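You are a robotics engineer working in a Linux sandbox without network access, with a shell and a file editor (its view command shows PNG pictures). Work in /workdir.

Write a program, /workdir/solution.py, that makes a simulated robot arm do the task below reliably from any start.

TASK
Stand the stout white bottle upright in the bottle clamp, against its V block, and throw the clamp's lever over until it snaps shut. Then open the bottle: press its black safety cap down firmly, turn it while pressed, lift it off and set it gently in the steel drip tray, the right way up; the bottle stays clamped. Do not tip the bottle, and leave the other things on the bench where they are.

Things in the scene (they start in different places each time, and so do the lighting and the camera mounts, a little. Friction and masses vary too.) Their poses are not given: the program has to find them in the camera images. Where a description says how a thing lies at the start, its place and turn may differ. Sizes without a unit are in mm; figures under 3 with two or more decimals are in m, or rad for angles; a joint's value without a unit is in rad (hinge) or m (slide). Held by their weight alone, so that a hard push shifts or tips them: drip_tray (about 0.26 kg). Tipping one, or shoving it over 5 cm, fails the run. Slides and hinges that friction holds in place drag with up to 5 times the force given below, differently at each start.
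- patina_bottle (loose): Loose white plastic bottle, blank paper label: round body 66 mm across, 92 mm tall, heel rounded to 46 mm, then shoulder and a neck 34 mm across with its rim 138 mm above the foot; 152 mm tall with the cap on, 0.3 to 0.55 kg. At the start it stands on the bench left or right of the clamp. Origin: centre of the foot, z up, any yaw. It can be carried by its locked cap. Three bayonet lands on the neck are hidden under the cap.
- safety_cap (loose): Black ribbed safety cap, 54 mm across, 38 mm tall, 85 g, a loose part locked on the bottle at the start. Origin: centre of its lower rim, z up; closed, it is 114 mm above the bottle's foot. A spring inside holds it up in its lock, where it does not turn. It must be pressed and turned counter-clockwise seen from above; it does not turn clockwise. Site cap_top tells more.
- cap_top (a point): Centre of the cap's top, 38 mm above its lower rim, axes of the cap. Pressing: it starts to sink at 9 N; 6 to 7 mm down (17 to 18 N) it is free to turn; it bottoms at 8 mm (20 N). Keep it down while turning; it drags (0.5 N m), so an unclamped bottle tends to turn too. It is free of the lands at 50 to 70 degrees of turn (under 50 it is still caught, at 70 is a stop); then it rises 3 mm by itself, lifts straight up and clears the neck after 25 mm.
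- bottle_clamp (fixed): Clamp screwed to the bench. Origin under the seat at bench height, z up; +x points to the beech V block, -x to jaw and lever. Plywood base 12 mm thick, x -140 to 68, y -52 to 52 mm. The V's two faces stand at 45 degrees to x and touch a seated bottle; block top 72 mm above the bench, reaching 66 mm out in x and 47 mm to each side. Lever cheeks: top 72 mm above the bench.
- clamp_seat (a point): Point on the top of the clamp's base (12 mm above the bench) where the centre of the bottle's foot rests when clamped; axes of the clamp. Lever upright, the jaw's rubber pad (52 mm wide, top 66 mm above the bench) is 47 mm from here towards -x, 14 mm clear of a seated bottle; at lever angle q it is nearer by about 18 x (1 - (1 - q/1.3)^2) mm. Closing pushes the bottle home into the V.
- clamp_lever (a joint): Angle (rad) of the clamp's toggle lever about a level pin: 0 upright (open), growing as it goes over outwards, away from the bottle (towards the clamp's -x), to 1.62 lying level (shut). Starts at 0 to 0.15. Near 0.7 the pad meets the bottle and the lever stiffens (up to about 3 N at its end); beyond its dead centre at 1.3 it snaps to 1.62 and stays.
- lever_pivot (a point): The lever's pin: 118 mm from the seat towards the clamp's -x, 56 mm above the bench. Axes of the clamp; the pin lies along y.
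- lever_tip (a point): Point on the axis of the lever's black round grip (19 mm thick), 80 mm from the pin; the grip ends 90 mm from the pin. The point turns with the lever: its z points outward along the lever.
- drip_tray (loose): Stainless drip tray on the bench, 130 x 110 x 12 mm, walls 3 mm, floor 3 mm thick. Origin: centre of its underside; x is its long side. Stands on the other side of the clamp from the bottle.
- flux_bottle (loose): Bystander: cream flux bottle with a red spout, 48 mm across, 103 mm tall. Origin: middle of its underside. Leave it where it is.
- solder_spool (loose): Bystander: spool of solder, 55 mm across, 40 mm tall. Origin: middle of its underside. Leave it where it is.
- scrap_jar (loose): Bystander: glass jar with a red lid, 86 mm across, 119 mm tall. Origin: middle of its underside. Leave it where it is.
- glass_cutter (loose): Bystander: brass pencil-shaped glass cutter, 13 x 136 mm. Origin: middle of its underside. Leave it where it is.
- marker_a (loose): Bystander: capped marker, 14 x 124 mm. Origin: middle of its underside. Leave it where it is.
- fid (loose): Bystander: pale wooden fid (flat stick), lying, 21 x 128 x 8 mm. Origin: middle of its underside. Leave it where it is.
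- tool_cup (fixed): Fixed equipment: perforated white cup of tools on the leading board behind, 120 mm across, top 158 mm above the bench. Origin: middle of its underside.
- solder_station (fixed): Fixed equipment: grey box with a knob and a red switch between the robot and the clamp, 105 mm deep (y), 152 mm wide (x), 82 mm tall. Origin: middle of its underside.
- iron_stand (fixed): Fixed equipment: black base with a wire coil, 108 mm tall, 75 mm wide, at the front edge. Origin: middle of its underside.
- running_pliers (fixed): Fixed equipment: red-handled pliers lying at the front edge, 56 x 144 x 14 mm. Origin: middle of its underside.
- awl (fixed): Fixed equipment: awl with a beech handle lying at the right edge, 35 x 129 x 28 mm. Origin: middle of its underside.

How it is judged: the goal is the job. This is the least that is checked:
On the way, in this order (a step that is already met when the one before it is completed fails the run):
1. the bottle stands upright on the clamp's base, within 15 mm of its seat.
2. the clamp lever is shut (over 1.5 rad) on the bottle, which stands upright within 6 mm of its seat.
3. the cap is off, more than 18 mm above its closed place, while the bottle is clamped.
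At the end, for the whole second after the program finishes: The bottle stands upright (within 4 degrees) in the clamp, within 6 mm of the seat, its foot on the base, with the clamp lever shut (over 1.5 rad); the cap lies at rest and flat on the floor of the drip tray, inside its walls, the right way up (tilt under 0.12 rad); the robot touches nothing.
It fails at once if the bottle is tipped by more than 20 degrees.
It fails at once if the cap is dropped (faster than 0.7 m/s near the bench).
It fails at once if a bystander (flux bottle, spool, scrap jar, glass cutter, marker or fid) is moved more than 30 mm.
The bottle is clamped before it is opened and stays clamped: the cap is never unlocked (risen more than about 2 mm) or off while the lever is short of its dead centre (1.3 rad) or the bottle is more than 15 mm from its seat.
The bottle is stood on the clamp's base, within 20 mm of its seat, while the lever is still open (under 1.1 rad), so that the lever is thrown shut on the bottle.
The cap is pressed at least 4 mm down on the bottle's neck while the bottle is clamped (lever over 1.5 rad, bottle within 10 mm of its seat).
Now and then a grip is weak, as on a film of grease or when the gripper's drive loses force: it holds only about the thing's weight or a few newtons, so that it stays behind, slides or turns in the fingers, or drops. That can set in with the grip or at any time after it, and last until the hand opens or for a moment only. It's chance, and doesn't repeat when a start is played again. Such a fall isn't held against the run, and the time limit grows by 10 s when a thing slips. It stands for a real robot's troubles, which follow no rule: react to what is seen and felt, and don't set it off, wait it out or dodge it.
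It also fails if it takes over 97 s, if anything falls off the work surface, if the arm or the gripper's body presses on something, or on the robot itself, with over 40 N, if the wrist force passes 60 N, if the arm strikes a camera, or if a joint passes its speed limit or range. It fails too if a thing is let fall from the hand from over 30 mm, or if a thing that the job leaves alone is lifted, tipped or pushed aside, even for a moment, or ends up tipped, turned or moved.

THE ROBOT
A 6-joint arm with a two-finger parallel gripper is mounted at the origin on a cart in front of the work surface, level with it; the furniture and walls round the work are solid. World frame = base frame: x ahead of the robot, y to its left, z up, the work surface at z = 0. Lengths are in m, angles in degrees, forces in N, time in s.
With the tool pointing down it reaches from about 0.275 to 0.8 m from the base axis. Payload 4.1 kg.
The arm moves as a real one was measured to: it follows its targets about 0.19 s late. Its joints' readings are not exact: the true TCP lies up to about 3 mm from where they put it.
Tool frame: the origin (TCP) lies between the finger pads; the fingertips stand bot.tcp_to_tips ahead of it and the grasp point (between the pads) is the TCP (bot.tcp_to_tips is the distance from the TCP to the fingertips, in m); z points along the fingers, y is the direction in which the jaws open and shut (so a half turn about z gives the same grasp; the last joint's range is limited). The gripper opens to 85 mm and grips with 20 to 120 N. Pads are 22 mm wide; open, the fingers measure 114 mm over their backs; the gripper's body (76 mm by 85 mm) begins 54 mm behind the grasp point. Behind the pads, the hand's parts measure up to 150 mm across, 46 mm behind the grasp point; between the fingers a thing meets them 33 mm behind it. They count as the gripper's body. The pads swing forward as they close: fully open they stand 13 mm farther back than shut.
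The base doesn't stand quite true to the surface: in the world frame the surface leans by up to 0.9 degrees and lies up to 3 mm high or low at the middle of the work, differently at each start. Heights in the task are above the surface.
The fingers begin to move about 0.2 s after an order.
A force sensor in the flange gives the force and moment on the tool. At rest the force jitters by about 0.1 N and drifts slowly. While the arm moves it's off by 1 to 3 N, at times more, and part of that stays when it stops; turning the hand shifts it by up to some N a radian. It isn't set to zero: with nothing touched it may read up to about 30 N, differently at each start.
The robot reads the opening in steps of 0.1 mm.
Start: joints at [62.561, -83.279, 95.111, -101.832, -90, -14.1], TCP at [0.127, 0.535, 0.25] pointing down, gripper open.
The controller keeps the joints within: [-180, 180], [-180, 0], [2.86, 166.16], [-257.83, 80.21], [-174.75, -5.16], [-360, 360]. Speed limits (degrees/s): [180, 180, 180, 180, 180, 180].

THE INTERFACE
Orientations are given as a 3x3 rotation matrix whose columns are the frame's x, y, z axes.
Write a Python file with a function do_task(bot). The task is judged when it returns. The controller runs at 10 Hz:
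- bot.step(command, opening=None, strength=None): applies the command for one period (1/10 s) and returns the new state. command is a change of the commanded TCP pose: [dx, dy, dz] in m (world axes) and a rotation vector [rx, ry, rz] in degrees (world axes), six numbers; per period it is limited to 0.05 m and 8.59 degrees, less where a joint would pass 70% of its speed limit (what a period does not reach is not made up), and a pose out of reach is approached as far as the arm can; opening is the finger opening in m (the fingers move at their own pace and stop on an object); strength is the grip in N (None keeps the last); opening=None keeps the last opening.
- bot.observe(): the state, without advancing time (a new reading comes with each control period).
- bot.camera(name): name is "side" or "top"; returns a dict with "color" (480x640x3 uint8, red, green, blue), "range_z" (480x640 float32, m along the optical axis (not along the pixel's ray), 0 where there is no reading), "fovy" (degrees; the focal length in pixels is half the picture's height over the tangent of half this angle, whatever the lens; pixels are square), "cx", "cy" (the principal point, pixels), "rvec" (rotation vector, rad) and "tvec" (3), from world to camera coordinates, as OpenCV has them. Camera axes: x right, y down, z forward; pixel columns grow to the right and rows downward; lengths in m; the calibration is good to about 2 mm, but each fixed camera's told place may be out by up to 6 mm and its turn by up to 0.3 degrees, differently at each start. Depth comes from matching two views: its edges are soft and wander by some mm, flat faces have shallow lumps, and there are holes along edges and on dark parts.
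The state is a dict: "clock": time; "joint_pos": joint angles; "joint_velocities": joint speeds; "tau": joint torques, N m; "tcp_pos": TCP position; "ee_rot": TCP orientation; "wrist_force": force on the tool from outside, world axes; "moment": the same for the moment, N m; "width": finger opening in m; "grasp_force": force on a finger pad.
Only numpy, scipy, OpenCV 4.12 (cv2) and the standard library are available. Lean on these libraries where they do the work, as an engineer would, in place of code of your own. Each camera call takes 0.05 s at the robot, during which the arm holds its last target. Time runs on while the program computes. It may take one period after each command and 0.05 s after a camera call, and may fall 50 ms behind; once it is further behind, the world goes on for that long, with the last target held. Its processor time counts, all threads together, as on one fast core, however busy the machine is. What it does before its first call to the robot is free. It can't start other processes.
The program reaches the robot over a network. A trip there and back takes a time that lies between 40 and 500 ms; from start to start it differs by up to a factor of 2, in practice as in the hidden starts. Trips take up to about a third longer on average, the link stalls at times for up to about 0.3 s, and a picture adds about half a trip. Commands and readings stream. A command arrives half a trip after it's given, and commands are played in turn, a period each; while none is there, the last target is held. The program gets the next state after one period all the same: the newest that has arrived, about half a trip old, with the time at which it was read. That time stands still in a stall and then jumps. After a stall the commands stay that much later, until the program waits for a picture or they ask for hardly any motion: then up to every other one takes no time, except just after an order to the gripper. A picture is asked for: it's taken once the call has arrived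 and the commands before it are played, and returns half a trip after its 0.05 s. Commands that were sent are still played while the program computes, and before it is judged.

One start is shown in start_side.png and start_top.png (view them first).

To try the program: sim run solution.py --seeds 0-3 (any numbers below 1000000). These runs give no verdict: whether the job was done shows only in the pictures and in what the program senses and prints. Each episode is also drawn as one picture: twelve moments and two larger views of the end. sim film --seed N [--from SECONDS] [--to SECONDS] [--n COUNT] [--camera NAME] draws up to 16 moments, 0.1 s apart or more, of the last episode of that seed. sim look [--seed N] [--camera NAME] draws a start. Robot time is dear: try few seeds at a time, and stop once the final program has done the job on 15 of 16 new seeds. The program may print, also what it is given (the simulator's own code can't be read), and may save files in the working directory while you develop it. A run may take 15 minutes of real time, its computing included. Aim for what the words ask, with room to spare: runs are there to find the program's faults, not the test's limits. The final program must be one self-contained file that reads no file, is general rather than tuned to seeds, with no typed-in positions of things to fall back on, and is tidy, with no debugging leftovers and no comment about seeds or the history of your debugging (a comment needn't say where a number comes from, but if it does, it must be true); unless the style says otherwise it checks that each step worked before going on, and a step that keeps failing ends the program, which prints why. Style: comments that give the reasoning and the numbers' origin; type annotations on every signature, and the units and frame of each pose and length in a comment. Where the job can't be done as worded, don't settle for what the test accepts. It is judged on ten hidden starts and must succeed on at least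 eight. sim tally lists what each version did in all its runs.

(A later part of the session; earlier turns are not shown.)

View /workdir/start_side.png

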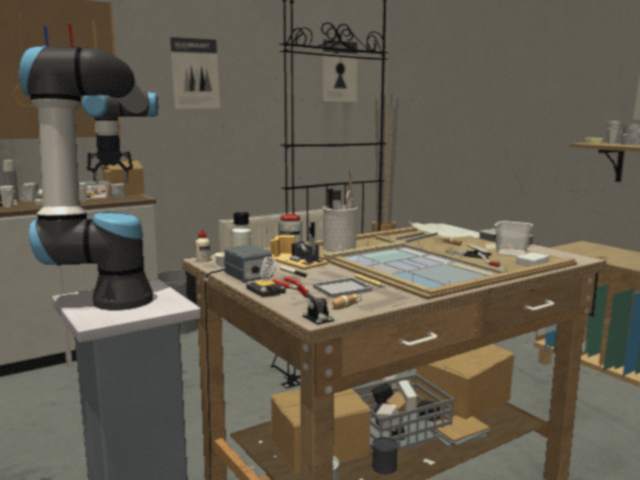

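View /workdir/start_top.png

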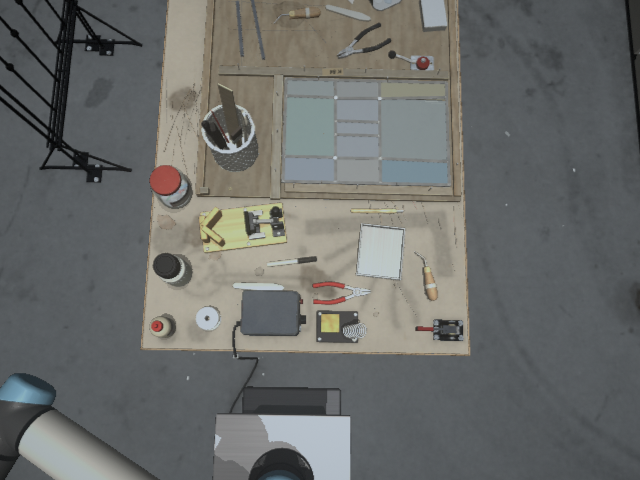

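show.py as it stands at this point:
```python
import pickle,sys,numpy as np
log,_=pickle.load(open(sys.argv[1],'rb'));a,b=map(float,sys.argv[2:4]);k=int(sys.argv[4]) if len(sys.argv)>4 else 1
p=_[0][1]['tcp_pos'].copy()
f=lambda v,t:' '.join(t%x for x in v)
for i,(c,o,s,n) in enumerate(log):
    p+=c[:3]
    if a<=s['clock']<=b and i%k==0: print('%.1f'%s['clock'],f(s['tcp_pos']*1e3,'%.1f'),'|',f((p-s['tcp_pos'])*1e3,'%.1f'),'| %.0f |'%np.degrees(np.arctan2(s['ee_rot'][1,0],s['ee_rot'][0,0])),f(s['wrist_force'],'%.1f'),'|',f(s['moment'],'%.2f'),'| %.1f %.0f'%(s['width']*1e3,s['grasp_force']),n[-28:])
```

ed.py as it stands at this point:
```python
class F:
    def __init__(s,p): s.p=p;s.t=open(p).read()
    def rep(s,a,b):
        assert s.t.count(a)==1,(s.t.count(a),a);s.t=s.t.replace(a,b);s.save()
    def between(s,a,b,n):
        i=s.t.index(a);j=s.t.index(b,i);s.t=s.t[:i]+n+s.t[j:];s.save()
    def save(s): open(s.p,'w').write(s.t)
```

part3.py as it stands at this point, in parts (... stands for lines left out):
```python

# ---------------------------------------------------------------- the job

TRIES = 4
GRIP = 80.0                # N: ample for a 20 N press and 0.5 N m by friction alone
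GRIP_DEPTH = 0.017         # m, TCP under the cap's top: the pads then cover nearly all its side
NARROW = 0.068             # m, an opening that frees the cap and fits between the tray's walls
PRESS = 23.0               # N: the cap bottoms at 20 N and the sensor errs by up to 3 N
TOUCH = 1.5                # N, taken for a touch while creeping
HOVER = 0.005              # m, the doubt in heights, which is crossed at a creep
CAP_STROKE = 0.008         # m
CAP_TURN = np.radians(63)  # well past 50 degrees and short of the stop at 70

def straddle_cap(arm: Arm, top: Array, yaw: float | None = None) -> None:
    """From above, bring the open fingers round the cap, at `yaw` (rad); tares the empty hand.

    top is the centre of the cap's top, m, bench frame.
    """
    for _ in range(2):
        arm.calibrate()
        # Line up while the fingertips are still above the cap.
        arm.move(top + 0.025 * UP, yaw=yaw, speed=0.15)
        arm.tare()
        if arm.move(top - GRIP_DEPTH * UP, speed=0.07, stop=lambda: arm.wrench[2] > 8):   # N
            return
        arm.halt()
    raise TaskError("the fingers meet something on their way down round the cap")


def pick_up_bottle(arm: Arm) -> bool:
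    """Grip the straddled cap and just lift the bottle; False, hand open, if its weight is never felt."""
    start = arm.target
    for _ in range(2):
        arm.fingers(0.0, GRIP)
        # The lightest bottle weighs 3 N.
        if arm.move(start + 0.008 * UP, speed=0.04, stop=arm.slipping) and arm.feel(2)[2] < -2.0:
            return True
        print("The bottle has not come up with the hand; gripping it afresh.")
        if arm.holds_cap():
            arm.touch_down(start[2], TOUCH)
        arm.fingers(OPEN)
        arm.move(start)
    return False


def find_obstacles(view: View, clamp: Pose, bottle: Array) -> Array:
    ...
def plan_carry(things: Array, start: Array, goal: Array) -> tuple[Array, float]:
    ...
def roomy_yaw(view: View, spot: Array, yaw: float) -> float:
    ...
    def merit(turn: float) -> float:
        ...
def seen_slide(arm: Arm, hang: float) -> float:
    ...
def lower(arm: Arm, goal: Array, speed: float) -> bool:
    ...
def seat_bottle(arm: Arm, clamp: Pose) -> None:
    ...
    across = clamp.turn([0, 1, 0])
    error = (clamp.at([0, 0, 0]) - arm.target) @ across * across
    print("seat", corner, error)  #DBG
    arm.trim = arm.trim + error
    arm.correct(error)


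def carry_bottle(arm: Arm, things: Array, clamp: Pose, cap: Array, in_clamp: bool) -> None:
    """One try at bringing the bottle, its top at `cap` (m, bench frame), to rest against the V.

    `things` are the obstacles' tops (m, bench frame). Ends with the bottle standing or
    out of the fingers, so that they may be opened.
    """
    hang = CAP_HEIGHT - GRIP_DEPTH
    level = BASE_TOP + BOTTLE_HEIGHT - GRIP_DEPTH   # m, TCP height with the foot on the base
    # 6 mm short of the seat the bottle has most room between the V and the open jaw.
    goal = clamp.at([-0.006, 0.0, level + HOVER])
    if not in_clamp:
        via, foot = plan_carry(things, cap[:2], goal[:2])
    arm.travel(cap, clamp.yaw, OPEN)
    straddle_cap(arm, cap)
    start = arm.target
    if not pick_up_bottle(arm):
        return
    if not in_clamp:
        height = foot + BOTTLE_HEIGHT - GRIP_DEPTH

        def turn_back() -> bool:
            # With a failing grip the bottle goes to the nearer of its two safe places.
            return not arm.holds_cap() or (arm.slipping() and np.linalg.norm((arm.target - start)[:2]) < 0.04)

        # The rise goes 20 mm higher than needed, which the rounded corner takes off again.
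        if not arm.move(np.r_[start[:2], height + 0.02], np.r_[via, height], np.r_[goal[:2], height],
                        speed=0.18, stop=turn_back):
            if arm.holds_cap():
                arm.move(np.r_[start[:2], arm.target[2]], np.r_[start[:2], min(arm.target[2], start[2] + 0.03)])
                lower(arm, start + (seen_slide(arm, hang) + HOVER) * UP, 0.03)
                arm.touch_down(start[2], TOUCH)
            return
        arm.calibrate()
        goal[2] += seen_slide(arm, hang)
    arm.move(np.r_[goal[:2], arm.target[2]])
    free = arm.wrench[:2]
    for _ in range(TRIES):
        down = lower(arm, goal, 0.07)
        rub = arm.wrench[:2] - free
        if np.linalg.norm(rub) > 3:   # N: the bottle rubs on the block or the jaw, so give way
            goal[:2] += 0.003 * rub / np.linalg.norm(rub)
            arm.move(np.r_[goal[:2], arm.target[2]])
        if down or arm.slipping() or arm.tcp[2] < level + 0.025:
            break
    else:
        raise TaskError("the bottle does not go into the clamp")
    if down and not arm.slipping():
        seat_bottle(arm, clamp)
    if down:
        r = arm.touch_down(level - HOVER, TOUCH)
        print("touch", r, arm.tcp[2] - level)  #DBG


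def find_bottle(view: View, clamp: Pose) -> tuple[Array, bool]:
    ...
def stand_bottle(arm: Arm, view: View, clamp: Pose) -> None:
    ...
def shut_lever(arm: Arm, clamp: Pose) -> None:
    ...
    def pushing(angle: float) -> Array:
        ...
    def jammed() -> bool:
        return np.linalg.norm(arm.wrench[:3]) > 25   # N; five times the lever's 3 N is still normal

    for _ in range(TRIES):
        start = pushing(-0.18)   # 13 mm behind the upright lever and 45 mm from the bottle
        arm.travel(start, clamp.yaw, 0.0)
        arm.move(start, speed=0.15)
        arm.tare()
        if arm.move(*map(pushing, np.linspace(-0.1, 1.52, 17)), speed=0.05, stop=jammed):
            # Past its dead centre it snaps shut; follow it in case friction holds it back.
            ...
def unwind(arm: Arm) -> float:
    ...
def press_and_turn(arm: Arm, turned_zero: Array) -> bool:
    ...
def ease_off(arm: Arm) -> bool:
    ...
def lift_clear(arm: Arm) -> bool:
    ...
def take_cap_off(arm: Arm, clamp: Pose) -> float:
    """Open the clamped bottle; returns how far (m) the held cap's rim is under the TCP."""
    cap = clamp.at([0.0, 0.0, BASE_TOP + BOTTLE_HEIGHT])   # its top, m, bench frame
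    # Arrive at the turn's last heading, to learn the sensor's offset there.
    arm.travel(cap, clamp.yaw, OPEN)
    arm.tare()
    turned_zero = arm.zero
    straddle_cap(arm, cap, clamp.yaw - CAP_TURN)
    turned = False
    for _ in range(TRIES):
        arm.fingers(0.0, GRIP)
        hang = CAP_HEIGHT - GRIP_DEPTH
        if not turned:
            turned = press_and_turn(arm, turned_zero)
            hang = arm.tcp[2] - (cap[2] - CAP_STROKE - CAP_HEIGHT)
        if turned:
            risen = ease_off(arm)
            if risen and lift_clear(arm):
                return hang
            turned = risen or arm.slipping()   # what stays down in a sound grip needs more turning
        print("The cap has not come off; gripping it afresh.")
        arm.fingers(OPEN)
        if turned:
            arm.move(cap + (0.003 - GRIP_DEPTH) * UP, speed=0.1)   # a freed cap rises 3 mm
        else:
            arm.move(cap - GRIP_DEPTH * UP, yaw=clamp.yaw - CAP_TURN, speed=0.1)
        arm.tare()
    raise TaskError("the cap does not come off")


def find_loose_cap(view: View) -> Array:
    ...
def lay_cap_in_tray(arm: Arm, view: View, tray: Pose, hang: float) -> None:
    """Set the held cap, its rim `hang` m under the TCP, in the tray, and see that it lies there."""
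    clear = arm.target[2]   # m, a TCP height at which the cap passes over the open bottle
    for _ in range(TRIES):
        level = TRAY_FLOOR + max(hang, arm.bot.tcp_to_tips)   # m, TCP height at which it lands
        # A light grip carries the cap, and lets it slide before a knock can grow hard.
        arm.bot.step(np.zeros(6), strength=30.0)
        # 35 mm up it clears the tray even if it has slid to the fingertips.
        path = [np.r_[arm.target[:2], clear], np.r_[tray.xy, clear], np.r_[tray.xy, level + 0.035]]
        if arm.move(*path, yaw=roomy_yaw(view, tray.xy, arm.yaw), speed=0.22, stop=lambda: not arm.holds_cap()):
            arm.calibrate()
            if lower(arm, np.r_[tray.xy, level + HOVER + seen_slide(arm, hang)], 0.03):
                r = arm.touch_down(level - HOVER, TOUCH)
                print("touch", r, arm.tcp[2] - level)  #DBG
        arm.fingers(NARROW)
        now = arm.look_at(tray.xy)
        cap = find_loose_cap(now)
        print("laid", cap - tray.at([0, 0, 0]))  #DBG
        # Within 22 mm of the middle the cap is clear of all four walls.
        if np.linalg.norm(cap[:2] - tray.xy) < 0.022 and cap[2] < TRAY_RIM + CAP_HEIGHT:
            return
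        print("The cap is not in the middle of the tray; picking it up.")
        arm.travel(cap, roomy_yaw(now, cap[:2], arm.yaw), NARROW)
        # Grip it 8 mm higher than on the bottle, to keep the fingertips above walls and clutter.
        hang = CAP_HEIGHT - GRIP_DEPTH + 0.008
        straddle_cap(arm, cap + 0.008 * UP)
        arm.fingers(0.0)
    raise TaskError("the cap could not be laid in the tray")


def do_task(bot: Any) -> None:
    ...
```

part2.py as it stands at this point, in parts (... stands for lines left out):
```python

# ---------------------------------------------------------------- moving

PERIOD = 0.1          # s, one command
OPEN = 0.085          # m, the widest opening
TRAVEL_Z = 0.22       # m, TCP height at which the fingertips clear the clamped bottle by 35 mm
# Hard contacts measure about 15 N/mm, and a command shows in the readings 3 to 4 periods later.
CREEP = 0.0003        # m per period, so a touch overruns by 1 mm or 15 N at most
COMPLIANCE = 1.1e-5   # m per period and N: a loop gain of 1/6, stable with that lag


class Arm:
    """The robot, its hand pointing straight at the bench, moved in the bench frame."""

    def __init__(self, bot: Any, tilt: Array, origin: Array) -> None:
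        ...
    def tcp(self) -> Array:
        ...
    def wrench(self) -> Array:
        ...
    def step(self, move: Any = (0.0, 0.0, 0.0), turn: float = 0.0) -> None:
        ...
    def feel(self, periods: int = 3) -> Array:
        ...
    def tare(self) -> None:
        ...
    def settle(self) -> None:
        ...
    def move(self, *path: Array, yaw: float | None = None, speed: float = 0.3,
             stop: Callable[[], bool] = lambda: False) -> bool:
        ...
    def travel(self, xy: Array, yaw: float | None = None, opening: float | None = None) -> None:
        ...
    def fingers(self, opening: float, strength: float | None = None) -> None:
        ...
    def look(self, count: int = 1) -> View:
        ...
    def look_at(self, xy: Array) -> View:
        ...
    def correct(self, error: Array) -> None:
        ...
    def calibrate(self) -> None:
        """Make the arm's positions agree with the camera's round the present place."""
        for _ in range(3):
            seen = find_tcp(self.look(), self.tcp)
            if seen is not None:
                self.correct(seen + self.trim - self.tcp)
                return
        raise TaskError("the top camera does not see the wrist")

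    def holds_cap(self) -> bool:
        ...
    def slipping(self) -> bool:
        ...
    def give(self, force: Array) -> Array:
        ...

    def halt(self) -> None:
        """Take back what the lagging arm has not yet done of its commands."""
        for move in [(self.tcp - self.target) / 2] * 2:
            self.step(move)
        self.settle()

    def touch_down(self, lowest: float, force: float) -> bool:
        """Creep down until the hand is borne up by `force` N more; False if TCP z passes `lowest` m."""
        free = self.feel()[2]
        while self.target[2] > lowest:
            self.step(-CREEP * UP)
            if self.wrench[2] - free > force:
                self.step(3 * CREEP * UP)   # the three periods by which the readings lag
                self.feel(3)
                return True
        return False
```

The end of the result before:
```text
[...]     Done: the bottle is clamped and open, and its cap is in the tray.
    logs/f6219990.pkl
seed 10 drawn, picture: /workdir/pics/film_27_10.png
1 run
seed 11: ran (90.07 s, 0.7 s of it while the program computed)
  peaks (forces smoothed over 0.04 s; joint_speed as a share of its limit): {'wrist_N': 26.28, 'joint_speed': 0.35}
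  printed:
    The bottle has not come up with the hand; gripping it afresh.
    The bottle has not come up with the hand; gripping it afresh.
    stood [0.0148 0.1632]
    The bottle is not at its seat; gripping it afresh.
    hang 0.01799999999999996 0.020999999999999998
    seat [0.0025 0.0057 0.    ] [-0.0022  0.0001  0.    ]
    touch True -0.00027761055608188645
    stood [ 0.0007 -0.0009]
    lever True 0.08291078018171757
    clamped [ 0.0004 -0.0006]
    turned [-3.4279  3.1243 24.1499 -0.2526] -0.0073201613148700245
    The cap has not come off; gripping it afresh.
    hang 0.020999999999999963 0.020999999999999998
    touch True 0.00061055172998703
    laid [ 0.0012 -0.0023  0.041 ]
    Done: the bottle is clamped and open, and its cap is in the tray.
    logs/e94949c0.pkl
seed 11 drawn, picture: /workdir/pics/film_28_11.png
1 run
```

```bash
cd /workdir; python3 show.py logs/e94949c0.pkl 7.8 14 2| cut -d' ' -f1,4-; sim film --seed 10 --from 65 --to 88 --n 12 --camera top
```

View /workdir/pics/film_27_10.png

```text
7.9 132.2 | 0.3 0.1 4.3 | 87 | -8.1 5.4 -11.9 | -0.05 -0.05 0.07 | 52.7 84 y_bottle/pick_up_bottle/move
8.2 135.1 | 0.3 0.1 2.0 | 87 | -7.3 4.8 -11.8 | -0.06 -0.05 0.05 | 52.7 84 e/pick_up_bottle/move/settle
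8.3 136.8 | -0.0 0.0 0.3 | 87 | -7.4 4.6 -6.5 | -0.06 -0.05 0.08 | 68.0 0 e/pick_up_bottle/move/settle
8.6 137.1 | -0.0 0.0 0.0 | 87 | -7.7 4.6 -6.5 | -0.07 -0.04 0.07 | 70.0 0 ottle/pick_up_bottle/fingers
8.8 137.1 | -0.0 0.0 -0.0 | 87 | -7.6 4.7 -6.5 | -0.09 -0.04 0.08 | 84.1 0 ottle/pick_up_bottle/fingers
8.9 136.9 | -0.0 -0.0 -3.1 | 87 | -7.8 4.5 -6.3 | -0.08 -0.03 0.07 | 85.0 0 y_bottle/pick_up_bottle/move
9.2 134.8 | -0.0 -0.0 -4.1 | 87 | -7.7 4.2 -5.8 | -0.07 -0.03 0.07 | 85.0 0 y_bottle/pick_up_bottle/move
9.3 131.8 | -0.0 0.0 -2.8 | 87 | -7.8 5.5 -5.6 | -0.04 -0.04 0.07 | 85.0 0 e/pick_up_bottle/move/settle
9.6 129.5 | 0.0 0.0 -0.5 | 87 | -8.2 5.4 -5.8 | -0.05 -0.04 0.07 | 85.0 0 e/pick_up_bottle/move/settle
9.8 129.1 | -0.0 -0.0 -0.1 | 87 | -8.2 5.5 -5.3 | -0.05 -0.05 0.07 | 85.0 0 ottle/pick_up_bottle/fingers
9.9 129.1 | -0.0 -0.0 0.0 | 87 | -8.2 5.5 -5.2 | -0.07 -0.04 0.06 | 71.7 0 ottle/pick_up_bottle/fingers
10.2 129.5 | -0.1 -0.1 -0.4 | 87 | -10.3 5.5 0.2 | -0.07 0.62 0.08 | 52.7 82 ottle/pick_up_bottle/fingers
10.3 129.2 | 0.1 -0.1 0.4 | 87 | -8.2 6.4 -5.0 | 0.15 0.25 0.06 | 53.5 26 y_bottle/pick_up_bottle/move
10.6 129.4 | 0.1 -0.1 1.3 | 87 | -8.1 6.2 -6.4 | 0.10 0.18 0.07 | 53.6 10 ck_up_bottle/touch_down/feel
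10.8 130.4 | 0.0 -0.0 0.3 | 87 | -7.2 5.5 -7.4 | 0.01 -0.09 0.07 | 52.5 84 ck_up_bottle/touch_down/feel
10.9 130.4 | 0.1 0.0 -0.4 | 87 | -6.9 5.3 -8.1 | 0.03 -0.23 0.08 | 52.5 84 le/pick_up_bottle/touch_down
11.2 130.4 | -0.0 -0.1 -0.9 | 87 | -8.3 5.2 -3.3 | -0.02 0.22 0.06 | 52.5 84 le/pick_up_bottle/touch_down
11.3 130.3 | -0.2 -0.1 0.1 | 87 | -9.4 4.7 0.1 | -0.11 0.55 0.06 | 52.5 84 ck_up_bottle/touch_down/feel
11.6 130.4 | -0.0 -0.0 0.0 | 87 | -7.8 4.9 -5.1 | 0.00 0.11 0.05 | 52.5 85 ck_up_bottle/touch_down/feel
11.8 130.4 | 0.0 -0.0 0.0 | 87 | -7.4 4.7 -6.0 | 0.02 0.01 0.07 | 52.5 84 ottle/pick_up_bottle/fingers
11.9 130.4 | -0.0 0.0 0.0 | 87 | -7.3 5.0 -6.0 | -0.06 -0.05 0.07 | 67.8 0 ottle/pick_up_bottle/fingers
12.2 130.4 | -0.0 -0.0 -0.0 | 87 | -7.4 4.7 -6.1 | -0.06 -0.03 0.07 | 85.0 0 ottle/pick_up_bottle/fingers
12.3 130.4 | -0.0 0.0 -0.5 | 87 | -7.2 4.7 -5.8 | -0.06 -0.04 0.07 | 85.0 0 y_bottle/pick_up_bottle/move
12.6 130.0 | -0.0 -0.0 -0.7 | 87 | -7.4 4.9 -5.9 | -0.06 -0.05 0.07 | 85.0 0 y_bottle/pick_up_bottle/move
12.8 129.5 | -0.0 0.0 -0.4 | 87 | -7.4 4.8 -6.3 | -0.07 -0.05 0.05 | 85.0 0 e/pick_up_bottle/move/settle
12.9 129.2 | -0.0 0.0 -0.1 | 87 | -7.5 5.0 -6.3 | -0.06 -0.04 0.06 | 85.0 0 stand_bottle/fingers
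13.1 129.1 | -0.0 0.0 6.9 | 87 | -7.3 5.1 -6.2 | -0.07 -0.05 0.06 | 85.0 0 d_bottle/look_at/travel/move
13.3 133.2 | -0.1 0.3 37.4 | 87 | -7.8 5.1 -7.5 | -0.07 -0.05 0.07 | 85.0 0 d_bottle/look_at/travel/move
13.6 155.5 | -18.3 9.0 55.0 | 87 | -8.2 4.4 -6.6 | -0.10 -0.09 0.07 | 85.0 0 d_bottle/look_at/travel/move
13.8 192.6 | -51.2 24.6 34.2 | 87 | -7.6 4.4 -5.9 | -0.12 -0.15 0.07 | 85.0 0 d_bottle/look_at/travel/move
13.9 219.1 | -80.7 38.2 0.9 | 87 | -5.9 4.5 -5.7 | -0.12 -0.15 0.07 | 85.0 0 d_bottle/look_at/travel/move
picture: /workdir/pics/part_0_10.png
```

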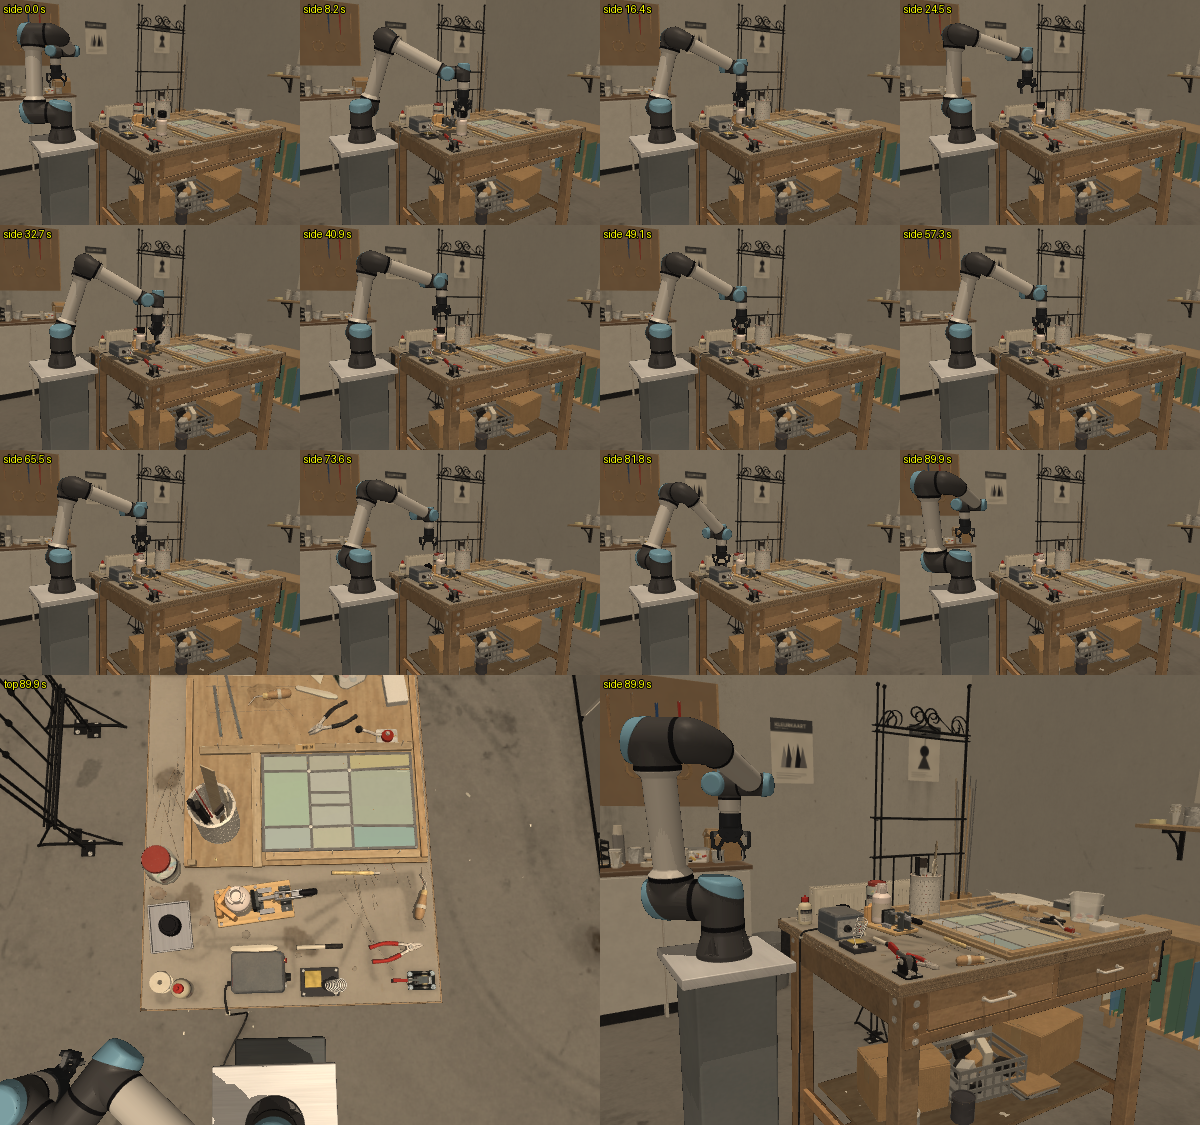

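```bash
cd /workdir; python3 - <<'E'
from ed import F
open('solution.py','w').write(''.join(l for p in('part1.py','part2.py','part3.py') for l in open(p) if '#DBG' not in l).replace('r = arm.touch_down','arm.touch_down'))
f=F('solution.py')
f.rep('''force: float) -> bool:
        """Creep down until the hand is borne up by `force` N more; False if TCP z passes `lowest` m."""''','''force: float) -> None:
        """Creep down until the hand is borne up by `force` N more, or the TCP is `lowest` m above the bench."""''')
f.rep('''                self.feel(3)
                return True
        return False
''','''                self.feel(3)
                return
''')
f.rep('overruns by 1 mm or 15 N at most','overruns by about 1 mm, or 15 N')
f.rep('''    for _ in range(2):
        arm.fingers(0.0, GRIP)''','''    for _ in range(3):
        arm.fingers(0.0, GRIP)''')
f.rep('''    if not in_clamp:
        via, foot = plan_carry(things, cap[:2], goal[:2])
    arm.travel''','''    via, foot = plan_carry(things, cap[:2], goal[:2])
    arm.travel''')
f.between('        height = foot + BOTTLE_HEIGHT','        arm.calibrate()\n        goal[2]','''        if not fly_bottle(arm, start, via, goal[:2], foot):
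            return
''')
f.rep('''    hang = CAP_HEIGHT - GRIP_DEPTH
    level = BASE''','''    level = BASE''')
f.rep('goal[2] += seen_slide(arm, hang)','goal[2] += seen_slide(arm, HANG)')
f.rep('hang = CAP_HEIGHT - GRIP_DEPTH + 0.008','hang = HANG + 0.008')
f.rep('hang = CAP_HEIGHT - GRIP_DEPTH\n','hang = HANG\n')
f.rep('NARROW = 0.068',"HANG = CAP_HEIGHT - GRIP_DEPTH   # m, the cap's lower rim under the TCP\nNARROW = 0.068")
f.rep('def carry_bottle','''def fly_bottle(arm: Arm, start: Array, via: Array, goal: Array, foot: float) -> bool:
    """Carry the bottle picked up at TCP `start` by `via` (xy) to over `goal` (xy), its foot `foot` high.

    All in m, bench frame. Returns False if it is lost, or has been put back.
    """
    height = foot + BOTTLE_HEIGHT - GRIP_DEPTH

    def turn_back() -> bool:
        # A bottle that slips early is put back; later on, the clamp is the nearer safe place.
        return not arm.holds_cap() or (arm.slipping() and np.linalg.norm((arm.target - start)[:2]) < 0.04)

    # The rise goes 20 mm higher than needed, which the rounded corner takes off again.
    if arm.move(np.r_[start[:2], height + 0.02], np.r_[via, height], np.r_[goal, height],
                speed=0.18, stop=turn_back):
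        return True
    if arm.holds_cap():
        arm.move(np.r_[start[:2], arm.target[2]], np.r_[start[:2], min(arm.target[2], start[2] + 0.03)])
        lower(arm, start + (seen_slide(arm, HANG) + HOVER) * UP, 0.03)
        arm.touch_down(start[2], TOUCH)
    return False


def carry_bottle''')
f.rep('A bottle that slips early is put back; later on, the clamp is the nearer safe place.','A bottle that slips while still over its old place is put back; later it goes on to the clamp.')
E
sed -n '/^# -* moving/,$p' solution.py; python3 -m py_compile solution.py; sim run solution.py --seeds 100-103
```

```text
# ---------------------------------------------------------------- moving

PERIOD = 0.1          # s, one command
OPEN = 0.085          # m, the widest opening
TRAVEL_Z = 0.22       # m, TCP height at which the fingertips clear the clamped bottle by 35 mm
# Hard contacts measure about 15 N/mm, and a command shows in the readings 3 to 4 periods later.
CREEP = 0.0003        # m per period, so a touch overruns by about 1 mm, or 15 N
COMPLIANCE = 1.1e-5   # m per period and N: a loop gain of 1/6, stable with that lag


class Arm:
    """The robot, its hand pointing straight at the bench, moved in the bench frame."""

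    def __init__(self, bot: Any, tilt: Array, origin: Array) -> None:
        """tilt, origin: the bench frame's axes and origin (m) in the world frame."""
        self.bot, self.tilt, self.origin = bot, tilt, origin
        self.state = bot.observe()
        self.shift = np.zeros(3)   # m, the TCP as the camera has it less as the joints have it
        self.trim = np.zeros(3)    # m, the error that touch has found in the camera's TCP
        self.zero = np.zeros(4)    # the wrist sensor's offset, as in `wrench`
        self.target = self.tcp     # m, the commanded TCP
        hand = tilt.T @ self.state["ee_rot"]
        self.yaw = float(np.arctan2(hand[1, 0], hand[0, 0]))   # rad, commanded heading of the tool's x
        upright = tilt @ Rotation.from_euler("xz", [np.pi, self.yaw]).as_matrix()
        square_up = Rotation.from_matrix(upright @ self.state["ee_rot"].T).as_rotvec(degrees=True)
        self.state = bot.step(np.r_[np.zeros(3), square_up], opening=OPEN)

    @property
    def tcp(self) -> Array:
        """The measured TCP, m, bench frame."""
        return (self.state["tcp_pos"] - self.origin) @ self.tilt + self.shift

    @property
    def wrench(self) -> Array:
        """Force on the hand (N, bench axes) and moment about the vertical (N m), since `tare`."""
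        return np.r_[self.state["wrist_force"] @ self.tilt, self.state["moment"] @ self.tilt[:, 2]] - self.zero

    def step(self, move: Any = (0.0, 0.0, 0.0), turn: float = 0.0) -> None:
        """One period: shift the target by `move` (m, bench axes) and `turn` (rad about z)."""
        self.target = self.target + move
        self.yaw += turn
        self.state = self.bot.step(np.r_[self.tilt @ move, self.tilt[:, 2] * np.degrees(turn)])

    def feel(self, periods: int = 3) -> Array:
        """Hold still and return the mean wrench."""
        readings = []
        for _ in range(periods):
            self.step()
            readings.append(self.wrench)
        return np.mean(readings, axis=0)

    def tare(self) -> None:
        """Take the present wrench as zero."""
        self.zero = self.zero + self.feel()

    def settle(self) -> None:
        """Wait for the lagging arm to come to rest at its target."""
        for _ in range(15):
            self.step()
            still = np.abs(self.state["joint_velocities"]).max() < 0.6   # degrees/s, above the noise
            if still and np.linalg.norm(self.tcp - self.target) < 0.002:
                return
        if np.linalg.norm(self.tcp - self.target) > 0.01:
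            raise TaskError("the arm does not reach its target")

    def move(self, *path: Array, yaw: float | None = None, speed: float = 0.3,
             stop: Callable[[], bool] = lambda: False) -> bool:
        """Go smoothly through TCP points (m, bench frame) at up to `speed` m/s, ending at `yaw`.

        Returns False at once if `stop` says so on the way.
        """
        points = np.array([self.target, *path])
        along = np.r_[0.0, np.cumsum(np.linalg.norm(np.diff(points, axis=0), axis=1) + 1e-9)]
        turn = 0.0 if yaw is None else yaw - self.yaw
        # 1.2 rad/s leaves the last joint room under the controller's limit of 2.2 rad/s.
        count = int(np.ceil(max(along[-1] / speed, abs(turn) / 1.2) / PERIOD))
        shares = np.clip(np.arange(-2, count + 3) / count, 0, 1)
        poses = np.c_[np.transpose([np.interp(shares * along[-1], along, p) for p in points.T]), shares * turn]
        # A running mean over 0.5 s ramps the speed and rounds the corners.
        for change in np.diff(ndimage.uniform_filter1d(poses, 5, axis=0, mode="nearest"), axis=0):
            self.step(change[:3], change[3])
            if stop():
                return False
        self.settle()
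        return not stop()

    def travel(self, xy: Array, yaw: float | None = None, opening: float | None = None) -> None:
        """Take the empty hand over everything to `xy` (m, bench frame) at TRAVEL_Z.

        The fingers go to `opening` (m) as it sets off.
        """
        self.state = self.bot.step(np.zeros(6), opening=opening)
        # Rising 20 mm higher first keeps the rounded corner above what was just let go of.
        rise = [np.r_[self.target[:2], TRAVEL_Z + 0.02]] if self.target[2] < TRAVEL_Z - 0.01 else []
        # A long straight line would graze the inner limit of reach, 0.275 m, so bow it outwards.
        middle = (self.target[:2] + xy[:2]) / 2
        middle *= max(1.0, 0.40 / np.linalg.norm(middle))
        self.move(*rise, np.r_[middle, TRAVEL_Z], np.r_[xy[:2], TRAVEL_Z], yaw=yaw, speed=0.36)

    def fingers(self, opening: float, strength: float | None = None) -> None:
        """Order an opening (m) and a grip (N); wait until the fingers get there or stop on something."""
        start = self.state["width"]
        self.state = self.bot.step(np.zeros(6), opening=opening, strength=strength)
        for _ in range(20):
            before = self.state
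            self.step()
            width = self.state["width"]
            # Neither fingers that have yet to start nor a stalled link's repeated state is a stop.
            stopped = (abs(width - start) > 0.003 and self.state["clock"] > before["clock"]
                       and abs(width - before["width"]) < 0.0003)
            if stopped or abs(width - opening) < 0.001:
                return

    def look(self, count: int = 1) -> View:
        """The mean of `count` pictures from the top camera."""
        return View([self.bot.camera("top") for _ in range(count)], self.tilt, self.origin)

    def look_at(self, xy: Array) -> View:
        """Swing the arm out of the top camera's sight of `xy` (m, bench frame) and of its own place; look."""
        # It goes to the left of both, and far enough for the forearm that trails on the hand's right.
        heading = max(np.arctan2(p[1], p[0]) for p in (xy, self.target)) + np.radians(42)
        self.travel(0.46 * np.array([np.cos(heading), np.sin(heading)]))
        return self.look(2)

    def correct(self, error: Array) -> None:
        """Without moving, take the TCP to be `error` (m, bench axes) from where it was thought to be."""
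        self.shift = self.shift + error
        self.target = self.target + error

    def calibrate(self) -> None:
        """Make the arm's positions agree with the camera's round the present place."""
        for _ in range(3):
            seen = find_tcp(self.look(), self.tcp)
            if seen is not None:
                self.correct(seen + self.trim - self.tcp)
                return
        raise TaskError("the top camera does not see the wrist")

    def holds_cap(self) -> bool:
        """Whether the fingers stand at the cap's width."""
        return abs(self.state["width"] - 2 * CAP_RADIUS) < 0.006

    def slipping(self) -> bool:
        """Whether the cap is gone from the fingers or the grip has lost its force."""
        return not self.holds_cap() or self.state["grasp_force"] < 15   # N; no grip is ordered under 20

    def give(self, force: Array) -> Array:
        """One period's move (m) that yields to a force (N), both in bench axes."""
        return np.clip(COMPLIANCE * force, -0.0005, 0.0005)

    def halt(self) -> None:
        """Take back what the lagging arm has not yet done of its commands."""
        for move in [(self.tcp - self.target) / 2] * 2:
            self.step(move)
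        self.settle()

    def touch_down(self, lowest: float, force: float) -> None:
        """Creep down until the hand is borne up by `force` N more, or the TCP is `lowest` m above the bench."""
        free = self.feel()[2]
        while self.target[2] > lowest:
            self.step(-CREEP * UP)
            if self.wrench[2] - free > force:
                self.step(3 * CREEP * UP)   # the three periods by which the readings lag
                self.feel(3)
                return


# ---------------------------------------------------------------- the job

TRIES = 4
GRIP = 80.0                # N: ample for a 20 N press and 0.5 N m by friction alone
GRIP_DEPTH = 0.017         # m, TCP under the cap's top: the pads then cover nearly all its side
HANG = CAP_HEIGHT - GRIP_DEPTH   # m, the cap's lower rim under the TCP
NARROW = 0.068             # m, an opening that frees the cap and fits between the tray's walls
PRESS = 23.0               # N: the cap bottoms at 20 N and the sensor errs by up to 3 N
TOUCH = 1.5                # N, taken for a touch while creeping
HOVER = 0.005              # m, the doubt in heights, which is crossed at a creep
CAP_STROKE = 0.008         # m
CAP_TURN = np.radians(63)  # well past 50 degrees and short of the stop at 70


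def straddle_cap(arm: Arm, top: Array, yaw: float | None = None) -> None:
    """From above, bring the open fingers round the cap, at `yaw` (rad); tares the empty hand.

    top is the centre of the cap's top, m, bench frame.
    """
    for _ in range(2):
        arm.calibrate()
        # Line up while the fingertips are still above the cap.
        arm.move(top + 0.025 * UP, yaw=yaw, speed=0.15)
        arm.tare()
        if arm.move(top - GRIP_DEPTH * UP, speed=0.07, stop=lambda: arm.wrench[2] > 8):   # N
            return
        arm.halt()
    raise TaskError("the fingers meet something on their way down round the cap")


def pick_up_bottle(arm: Arm) -> bool:
    """Grip the straddled cap and just lift the bottle; False, hand open, if its weight is never felt."""
    start = arm.target
    for _ in range(3):
        arm.fingers(0.0, GRIP)
        # The lightest bottle weighs 3 N.
        if arm.move(start + 0.008 * UP, speed=0.04, stop=arm.slipping) and arm.feel(2)[2] < -2.0:
            return True
        print("The bottle has not come up with the hand; gripping it afresh.")
        if arm.holds_cap():
            arm.touch_down(start[2], TOUCH)
        arm.fingers(OPEN)
        arm.move(start)
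    return False


def find_obstacles(view: View, clamp: Pose, bottle: Array) -> Array:
    """Top points (n, 3) of all tall things but the bottle standing at `bottle` (xy); m, bench frame."""
    heights = view.height_map()
    things = np.c_[GRID[heights > 0.05], heights[heights > 0.05]]
    # With the bottle go the false points that depth strews over what it hides.
    hidden = (bottle - view.eye[:2]) * BOTTLE_HEIGHT / (view.eye[2] - BOTTLE_HEIGHT)
    gaps = cdist(things[:, :2], np.linspace(bottle, bottle + hidden, 6)).min(1)
    # Depth may miss the thin black lever (146 mm high) and round off the V block (72 mm).
    known = clamp.at([[-0.109, 0, 0.146], [-0.140, 0, 0.146], [0, 0, 0.072]])
    return np.r_[things[gaps > BOTTLE_RADIUS + 0.012], known]


def plan_carry(things: Array, start: Array, goal: Array) -> tuple[Array, float]:
    """A via point (xy) and the lowest safe height of the bottle's foot from start to goal (xy).

    All in m, bench frame. The route goes round the tallest of `things`, such as the upright lever.
    """
    side = np.cross(np.r_[goal - start, 0.0], UP)[:2] / np.linalg.norm(goal - start)
    routes = []
    for share in (0.3, 0.5, 0.7):
        for offset in np.arange(-0.14, 0.141, 0.02):
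            via = start + share * (goal - start) + offset * side
            gaps = cdist(things[:, :2], np.r_[np.linspace(start, via, 12), np.linspace(via, goal, 12)]).min(1)
            # The bottle keeps 20 mm round it; the hand, 110 mm over its foot, needs 90 mm from the axis.
            foot = 0.012 + max(things[gaps < BOTTLE_RADIUS + 0.02, 2].max(), things[gaps < 0.09, 2].max() - 0.11)
            routes.append((foot + 0.15 * abs(offset), via, foot))
    return min(routes, key=lambda route: route[0])[1:]


def roomy_yaw(view: View, spot: Array, yaw: float) -> float:
    """The heading (rad) nearest `yaw` that leaves the hand room low over `spot` (xy, m, bench frame)."""
    things = GRID[view.height_map() > 0.055] - spot

    def merit(turn: float) -> float:
        cos, sin = np.cos(yaw + turn), np.sin(yaw + turn)
        # The hand measures 76 mm across the jaws' line and 150 mm along it.
        outside = np.clip(np.abs(things @ [[cos, -sin], [sin, cos]]) - [GRIPPER_RADIUS, 0.075], 0, None)
        return min(np.linalg.norm(outside, axis=1).min(), 0.03) - 0.002 * abs(turn)

    return yaw + max(np.radians(np.arange(-90, 91, 10)), key=merit)


def seen_slide(arm: Arm, hang: float) -> float:
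    """How far (m) the held cap has slid down since its rim was `hang` m under the TCP."""
    seen = find_hang(View([arm.bot.camera("side")], arm.tilt, arm.origin), arm.tcp)
    return seen - hang if seen is not None and seen > hang + 0.003 else 0.0   # 3 mm is one pixel


def lower(arm: Arm, goal: Array, speed: float) -> bool:
    """Take the TCP down to `goal` (m, bench frame) at `speed` m/s; False if the load meets something or is lost."""
    free = arm.wrench[2]
    # A load in a weak grip slides before it passes on much force, so less is taken for a touch.
    if arm.move(goal, speed=speed,
                stop=lambda: not arm.holds_cap() or arm.wrench[2] - free > (4 if arm.slipping() else 10)):
        return True
    arm.halt()
    return False


def seat_bottle(arm: Arm, clamp: Pose) -> None:
    """With the bottle just above the base, feel for each face of the V and go to touch both.

    The jaw cannot be left to do this: its rubber holds the bottle on the first face it meets.
    """
    start = arm.target
    free = arm.feel()[:3]
    sag = start - arm.tcp
    corner = np.zeros(3)
    # The faces are square to each other, so each is reached without rubbing on the other.
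    for inward in clamp.turn([[1, 1, 0], [1, -1, 0]]) / np.sqrt(2):
        while (free - arm.wrench[:3]) @ inward < 1.5:   # N, five times the noise at this pace
            if (arm.target - start) @ inward > 0.014 or arm.slipping():
                arm.move(start)
                return
            arm.step(2 * CREEP * inward)
        corner += ((arm.tcp + sag - start) @ inward - 0.0005) * inward   # less what the touch has bent
        arm.step(start - arm.target)
        arm.feel(4)
    arm.move(start + corner)
    # The jaws centre the cap along the clamp's y, so the TCP is now on the clamp's middle line.
    across = clamp.turn([0, 1, 0])
    error = (clamp.at([0, 0, 0]) - arm.target) @ across * across
    arm.trim = arm.trim + error
    arm.correct(error)


def fly_bottle(arm: Arm, start: Array, via: Array, goal: Array, foot: float) -> bool:
    """Carry the bottle picked up at TCP `start` by `via` (xy) to over `goal` (xy), its foot `foot` high.

    All in m, bench frame. Returns False if it is lost, or has been put back.
    """
    height = foot + BOTTLE_HEIGHT - GRIP_DEPTH

    def turn_back() -> bool:
        # A bottle that slips while still over its old place is put back; later it goes on to the clamp.
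        return not arm.holds_cap() or (arm.slipping() and np.linalg.norm((arm.target - start)[:2]) < 0.04)

    # The rise goes 20 mm higher than needed, which the rounded corner takes off again.
    if arm.move(np.r_[start[:2], height + 0.02], np.r_[via, height], np.r_[goal, height],
                speed=0.18, stop=turn_back):
        return True
    if arm.holds_cap():
        arm.move(np.r_[start[:2], arm.target[2]], np.r_[start[:2], min(arm.target[2], start[2] + 0.03)])
        lower(arm, start + (seen_slide(arm, HANG) + HOVER) * UP, 0.03)
        arm.touch_down(start[2], TOUCH)
    return False


def carry_bottle(arm: Arm, things: Array, clamp: Pose, cap: Array, in_clamp: bool) -> None:
    """One try at bringing the bottle, its top at `cap` (m, bench frame), to rest against the V.

    `things` are the obstacles' tops (m, bench frame). Ends with the bottle standing or
    out of the fingers, so that they may be opened.
    """
    level = BASE_TOP + BOTTLE_HEIGHT - GRIP_DEPTH   # m, TCP height with the foot on the base
    # 6 mm short of the seat the bottle has most room between the V and the open jaw.
    goal = clamp.at([-0.006, 0.0, level + HOVER])
    via, foot = plan_carry(things, cap[:2], goal[:2])
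    arm.travel(cap, clamp.yaw, OPEN)
    straddle_cap(arm, cap)
    start = arm.target
    if not pick_up_bottle(arm):
        return
    if not in_clamp:
        if not fly_bottle(arm, start, via, goal[:2], foot):
            return
        arm.calibrate()
        goal[2] += seen_slide(arm, HANG)
    arm.move(np.r_[goal[:2], arm.target[2]])
    free = arm.wrench[:2]
    for _ in range(TRIES):
        down = lower(arm, goal, 0.07)
        rub = arm.wrench[:2] - free
        if np.linalg.norm(rub) > 3:   # N: the bottle rubs on the block or the jaw, so give way
            goal[:2] += 0.003 * rub / np.linalg.norm(rub)
            arm.move(np.r_[goal[:2], arm.target[2]])
        if down or arm.slipping() or arm.tcp[2] < level + 0.025:
            break
    else:
        raise TaskError("the bottle does not go into the clamp")
    if down and not arm.slipping():
        seat_bottle(arm, clamp)
    if down:
        arm.touch_down(level - HOVER, TOUCH)


def find_bottle(view: View, clamp: Pose) -> tuple[Array, bool]:
    """The top of the closed bottle (m, bench frame) and whether it stands in the clamp."""
    cap = find_cap(view, BASE_TOP + BOTTLE_HEIGHT, clamp.xy, 0.02)
    if cap is not None and np.linalg.norm(cap[:2] - clamp.xy) < 0.013:
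        return cap, True
    cap = find_cap(view, BOTTLE_HEIGHT)
    if cap is None:
        raise TaskError("no upright bottle is to be seen")
    return cap, False


def stand_bottle(arm: Arm, view: View, clamp: Pose) -> None:
    """Stand the bottle against the V of the open clamp, and see that it is there."""
    cap, in_clamp = find_bottle(view, clamp)
    things = find_obstacles(view, clamp, cap[:2])
    for _ in range(TRIES):
        carry_bottle(arm, things, clamp, cap, in_clamp)
        arm.fingers(OPEN)
        view = arm.look_at(clamp.xy)
        cap, in_clamp = find_bottle(view, clamp)
        # The jaw takes up a gap along the clamp, but not one across it.
        if in_clamp and abs((cap - clamp.at([0, 0, 0])) @ clamp.turn([0, 1, 0])) < 0.0028:
            return
        print("The bottle is not at its seat; gripping it afresh.")
    raise TaskError("the bottle could not be stood in the clamp")


def shut_lever(arm: Arm, clamp: Pose) -> None:
    """Push the lever over with the shut fingers, and see that it is shut on the bottle."""
    def pushing(angle: float) -> Array:
        # The TCP (m, bench frame) that lays the fingertips' leading edge, half a pad's
        # width from the axis, on the back of the grip 72 mm from the pin.
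        along = np.array([-np.sin(angle), 0.0, np.cos(angle)])
        back = np.array([np.cos(angle), 0.0, np.sin(angle)])
        return clamp.at(LEVER_PIN + 0.072 * along + LEVER_RADIUS * back + [0.011, 0.0, arm.bot.tcp_to_tips])

    def jammed() -> bool:
        return np.linalg.norm(arm.wrench[:3]) > 25   # N; five times the lever's 3 N is still normal

    for _ in range(TRIES):
        start = pushing(-0.18)   # 13 mm behind the upright lever and 45 mm from the bottle
        arm.travel(start, clamp.yaw, 0.0)
        arm.move(start, speed=0.15)
        arm.tare()
        if arm.move(*map(pushing, np.linspace(-0.1, 1.52, 17)), speed=0.05, stop=jammed):
            # Past its dead centre it snaps shut; follow it in case friction holds it back.
            arm.touch_down(pushing(1.62)[2], 3.0)
        else:
            arm.halt()
        view = arm.look_at(clamp.xy)
        cap, in_clamp = find_bottle(view, clamp)
        if not in_clamp or np.linalg.norm(cap[:2] - clamp.xy) > 0.006:
            raise TaskError("the bottle has left its seat")
        if lever_is_shut(view, clamp):
            return
        print("The lever is not shut; pushing it again.")
    raise TaskError("the lever does not shut")


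def unwind(arm: Arm) -> float:
    """One period's turn (rad) back from the cap's stop, on which it would bind when lifted."""
    return -np.radians(0.5) if arm.wrench[3] < -0.4 else 0.0   # N m


def press_and_turn(arm: Arm, turned_zero: Array) -> bool:
    """Press the gripped cap home and turn it, yielding sideways; False if the fingers slide.

    turned_zero is the wrist sensor's offset at the end of the turn.
    """
    # m; a freed cap stands 3 mm higher, and the target leads the pressed hand by up to 5 mm.
    lowest = arm.target[2] - CAP_STROKE - 0.008
    while arm.wrench[2] < PRESS - 2:   # the lag makes up the rest
        if arm.target[2] < lowest or arm.slipping():
            return False
        # Quickly through the soft spring, slowing as the hard bottom nears.
        arm.step(np.r_[arm.give(arm.wrench[:2]), -min(0.0005, 5e-5 * (PRESS - arm.wrench[2]))])
    for _ in range(4):
        arm.step(arm.give(arm.wrench[:3] - PRESS * UP))
    periods = 25
    for zero in np.linspace(arm.zero, turned_zero, periods):
        arm.zero = zero
        arm.step(arm.give(arm.wrench[:3] - PRESS * UP), CAP_TURN / periods)
        if arm.slipping():
            return False
        # N m: more than the cap's drag, less than what turns the clamped bottle (about 1.1).
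        if arm.wrench[3] < -0.8:
            break
    for _ in range(5):
        arm.step(arm.give(arm.wrench[:3] - PRESS * UP), unwind(arm))
    return arm.wrench[2] > PRESS / 2


def ease_off(arm: Arm) -> bool:
    """Let the pressed cap rise past its closed place; False if the lands hold it or the grip fails."""
    for _ in range(round((CAP_STROKE + 0.007) / 0.0005)):
        arm.step(np.r_[arm.give(arm.wrench[:2]), 0.0005], unwind(arm))
        if arm.wrench[2] < -5 or arm.slipping():   # N: more than the cap's weight and the sensor's error
            arm.halt()
            return False
    return True


def lift_clear(arm: Arm) -> bool:
    """Lift the freed cap off the neck; if the grip fails, bring it back down and return False."""
    start = arm.target
    if arm.move(start + 0.040 * UP, speed=0.05, stop=arm.slipping):   # 20 mm more than the neck needs
        return True
    if arm.holds_cap():
        lower(arm, start, 0.04)
    return False


def take_cap_off(arm: Arm, clamp: Pose) -> float:
    """Open the clamped bottle; returns how far (m) the held cap's rim is under the TCP."""
    cap = clamp.at([0.0, 0.0, BASE_TOP + BOTTLE_HEIGHT])   # its top, m, bench frame
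    # Arrive at the turn's last heading, to learn the sensor's offset there.
    arm.travel(cap, clamp.yaw, OPEN)
    arm.tare()
    turned_zero = arm.zero
    straddle_cap(arm, cap, clamp.yaw - CAP_TURN)
    turned = False
    for _ in range(TRIES):
        arm.fingers(0.0, GRIP)
        hang = HANG
        if not turned:
            turned = press_and_turn(arm, turned_zero)
            hang = arm.tcp[2] - (cap[2] - CAP_STROKE - CAP_HEIGHT)
        if turned:
            risen = ease_off(arm)
            if risen and lift_clear(arm):
                return hang
            turned = risen or arm.slipping()   # what stays down in a sound grip needs more turning
        print("The cap has not come off; gripping it afresh.")
        arm.fingers(OPEN)
        if turned:
            arm.move(cap + (0.003 - GRIP_DEPTH) * UP, speed=0.1)   # a freed cap rises 3 mm
        else:
            arm.move(cap - GRIP_DEPTH * UP, yaw=clamp.yaw - CAP_TURN, speed=0.1)
        arm.tare()
    raise TaskError("the cap does not come off")


def find_loose_cap(view: View) -> Array:
    """The top (m, bench frame) of the cap lying level in the tray, on the bench or on something."""
    for top in np.arange(TRAY_FLOOR + CAP_HEIGHT, 0.18, 0.014):
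        cap = find_cap(view, top)
        if cap is not None:
            return cap
    raise TaskError("the cap has fallen and is not to be seen lying the right way up")


def lay_cap_in_tray(arm: Arm, view: View, tray: Pose, hang: float) -> None:
    """Set the held cap, its rim `hang` m under the TCP, in the tray, and see that it lies there."""
    clear = arm.target[2]   # m, a TCP height at which the cap passes over the open bottle
    for _ in range(TRIES):
        level = TRAY_FLOOR + max(hang, arm.bot.tcp_to_tips)   # m, TCP height at which it lands
        # A light grip carries the cap, and lets it slide before a knock can grow hard.
        arm.bot.step(np.zeros(6), strength=30.0)
        # 35 mm up it clears the tray even if it has slid to the fingertips.
        path = [np.r_[arm.target[:2], clear], np.r_[tray.xy, clear], np.r_[tray.xy, level + 0.035]]
        if arm.move(*path, yaw=roomy_yaw(view, tray.xy, arm.yaw), speed=0.22, stop=lambda: not arm.holds_cap()):
            arm.calibrate()
            if lower(arm, np.r_[tray.xy, level + HOVER + seen_slide(arm, hang)], 0.03):
                arm.touch_down(level - HOVER, TOUCH)
        arm.fingers(NARROW)
        now = arm.look_at(tray.xy)
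        cap = find_loose_cap(now)
        # Within 22 mm of the middle the cap is clear of all four walls.
        if np.linalg.norm(cap[:2] - tray.xy) < 0.022 and cap[2] < TRAY_RIM + CAP_HEIGHT:
            return
        print("The cap is not in the middle of the tray; picking it up.")
        arm.travel(cap, roomy_yaw(now, cap[:2], arm.yaw), NARROW)
        # Grip it 8 mm higher than on the bottle, to keep the fingertips above walls and clutter.
        hang = HANG + 0.008
        straddle_cap(arm, cap + 0.008 * UP)
        arm.fingers(0.0)
    raise TaskError("the cap could not be laid in the tray")


def do_task(bot: Any) -> None:
    """Do the whole job; if a step keeps failing, stop and print why."""
    try:
        shots = [bot.camera("top") for _ in range(3)]
        bench = find_bench(shots)
        view = View(shots, *bench)
        clamp, tray = find_clamp(view), find_tray(view)
        arm = Arm(bot, *bench)
        stand_bottle(arm, view, clamp)
        shut_lever(arm, clamp)
        hang = take_cap_off(arm, clamp)
        lay_cap_in_tray(arm, view, tray, hang)
        print("Done: the bottle is clamped and open, and its cap is in the tray.")
    except TaskError as error:
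        print(f"Stopped: {error}.")
seed 100: ran (68.33 s, 0.4 s of it while the program computed)
  peaks (forces smoothed over 0.04 s; joint_speed as a share of its limit): {'wrist_N': 25.32, 'joint_speed': 0.34}
  printed:
    Done: the bottle is clamped and open, and its cap is in the tray.
seed 101: ran (69.03 s, 0.42 s of it while the program computed)
  peaks (forces smoothed over 0.04 s; joint_speed as a share of its limit): {'wrist_N': 25.47, 'joint_speed': 0.35}
  printed:
    Done: the bottle is clamped and open, and its cap is in the tray.
seed 102: ran (69.68 s, 0.39 s of it while the program computed)
  peaks (forces smoothed over 0.04 s; joint_speed as a share of its limit): {'wrist_N': 25.72, 'joint_speed': 0.34}
  printed:
    Done: the bottle is clamped and open, and its cap is in the tray.
seed 103: ran (67.77 s, 0.38 s of it while the program computed)
  peaks (forces smoothed over 0.04 s; joint_speed as a share of its limit): {'wrist_N': 25.97, 'joint_speed': 0.35}
  printed:
    Done: the bottle is clamped and open, and its cap is in the tray.
seed 100 drawn, picture: /workdir/pics/film_32_100.png
seed 101 drawn, picture: /workdir/pics/film_32_101.png
seed 102 drawn, picture: /workdir/pics/film_32_102.png
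seed 103 drawn, picture: /workdir/pics/film_32_103.png
4 run
```

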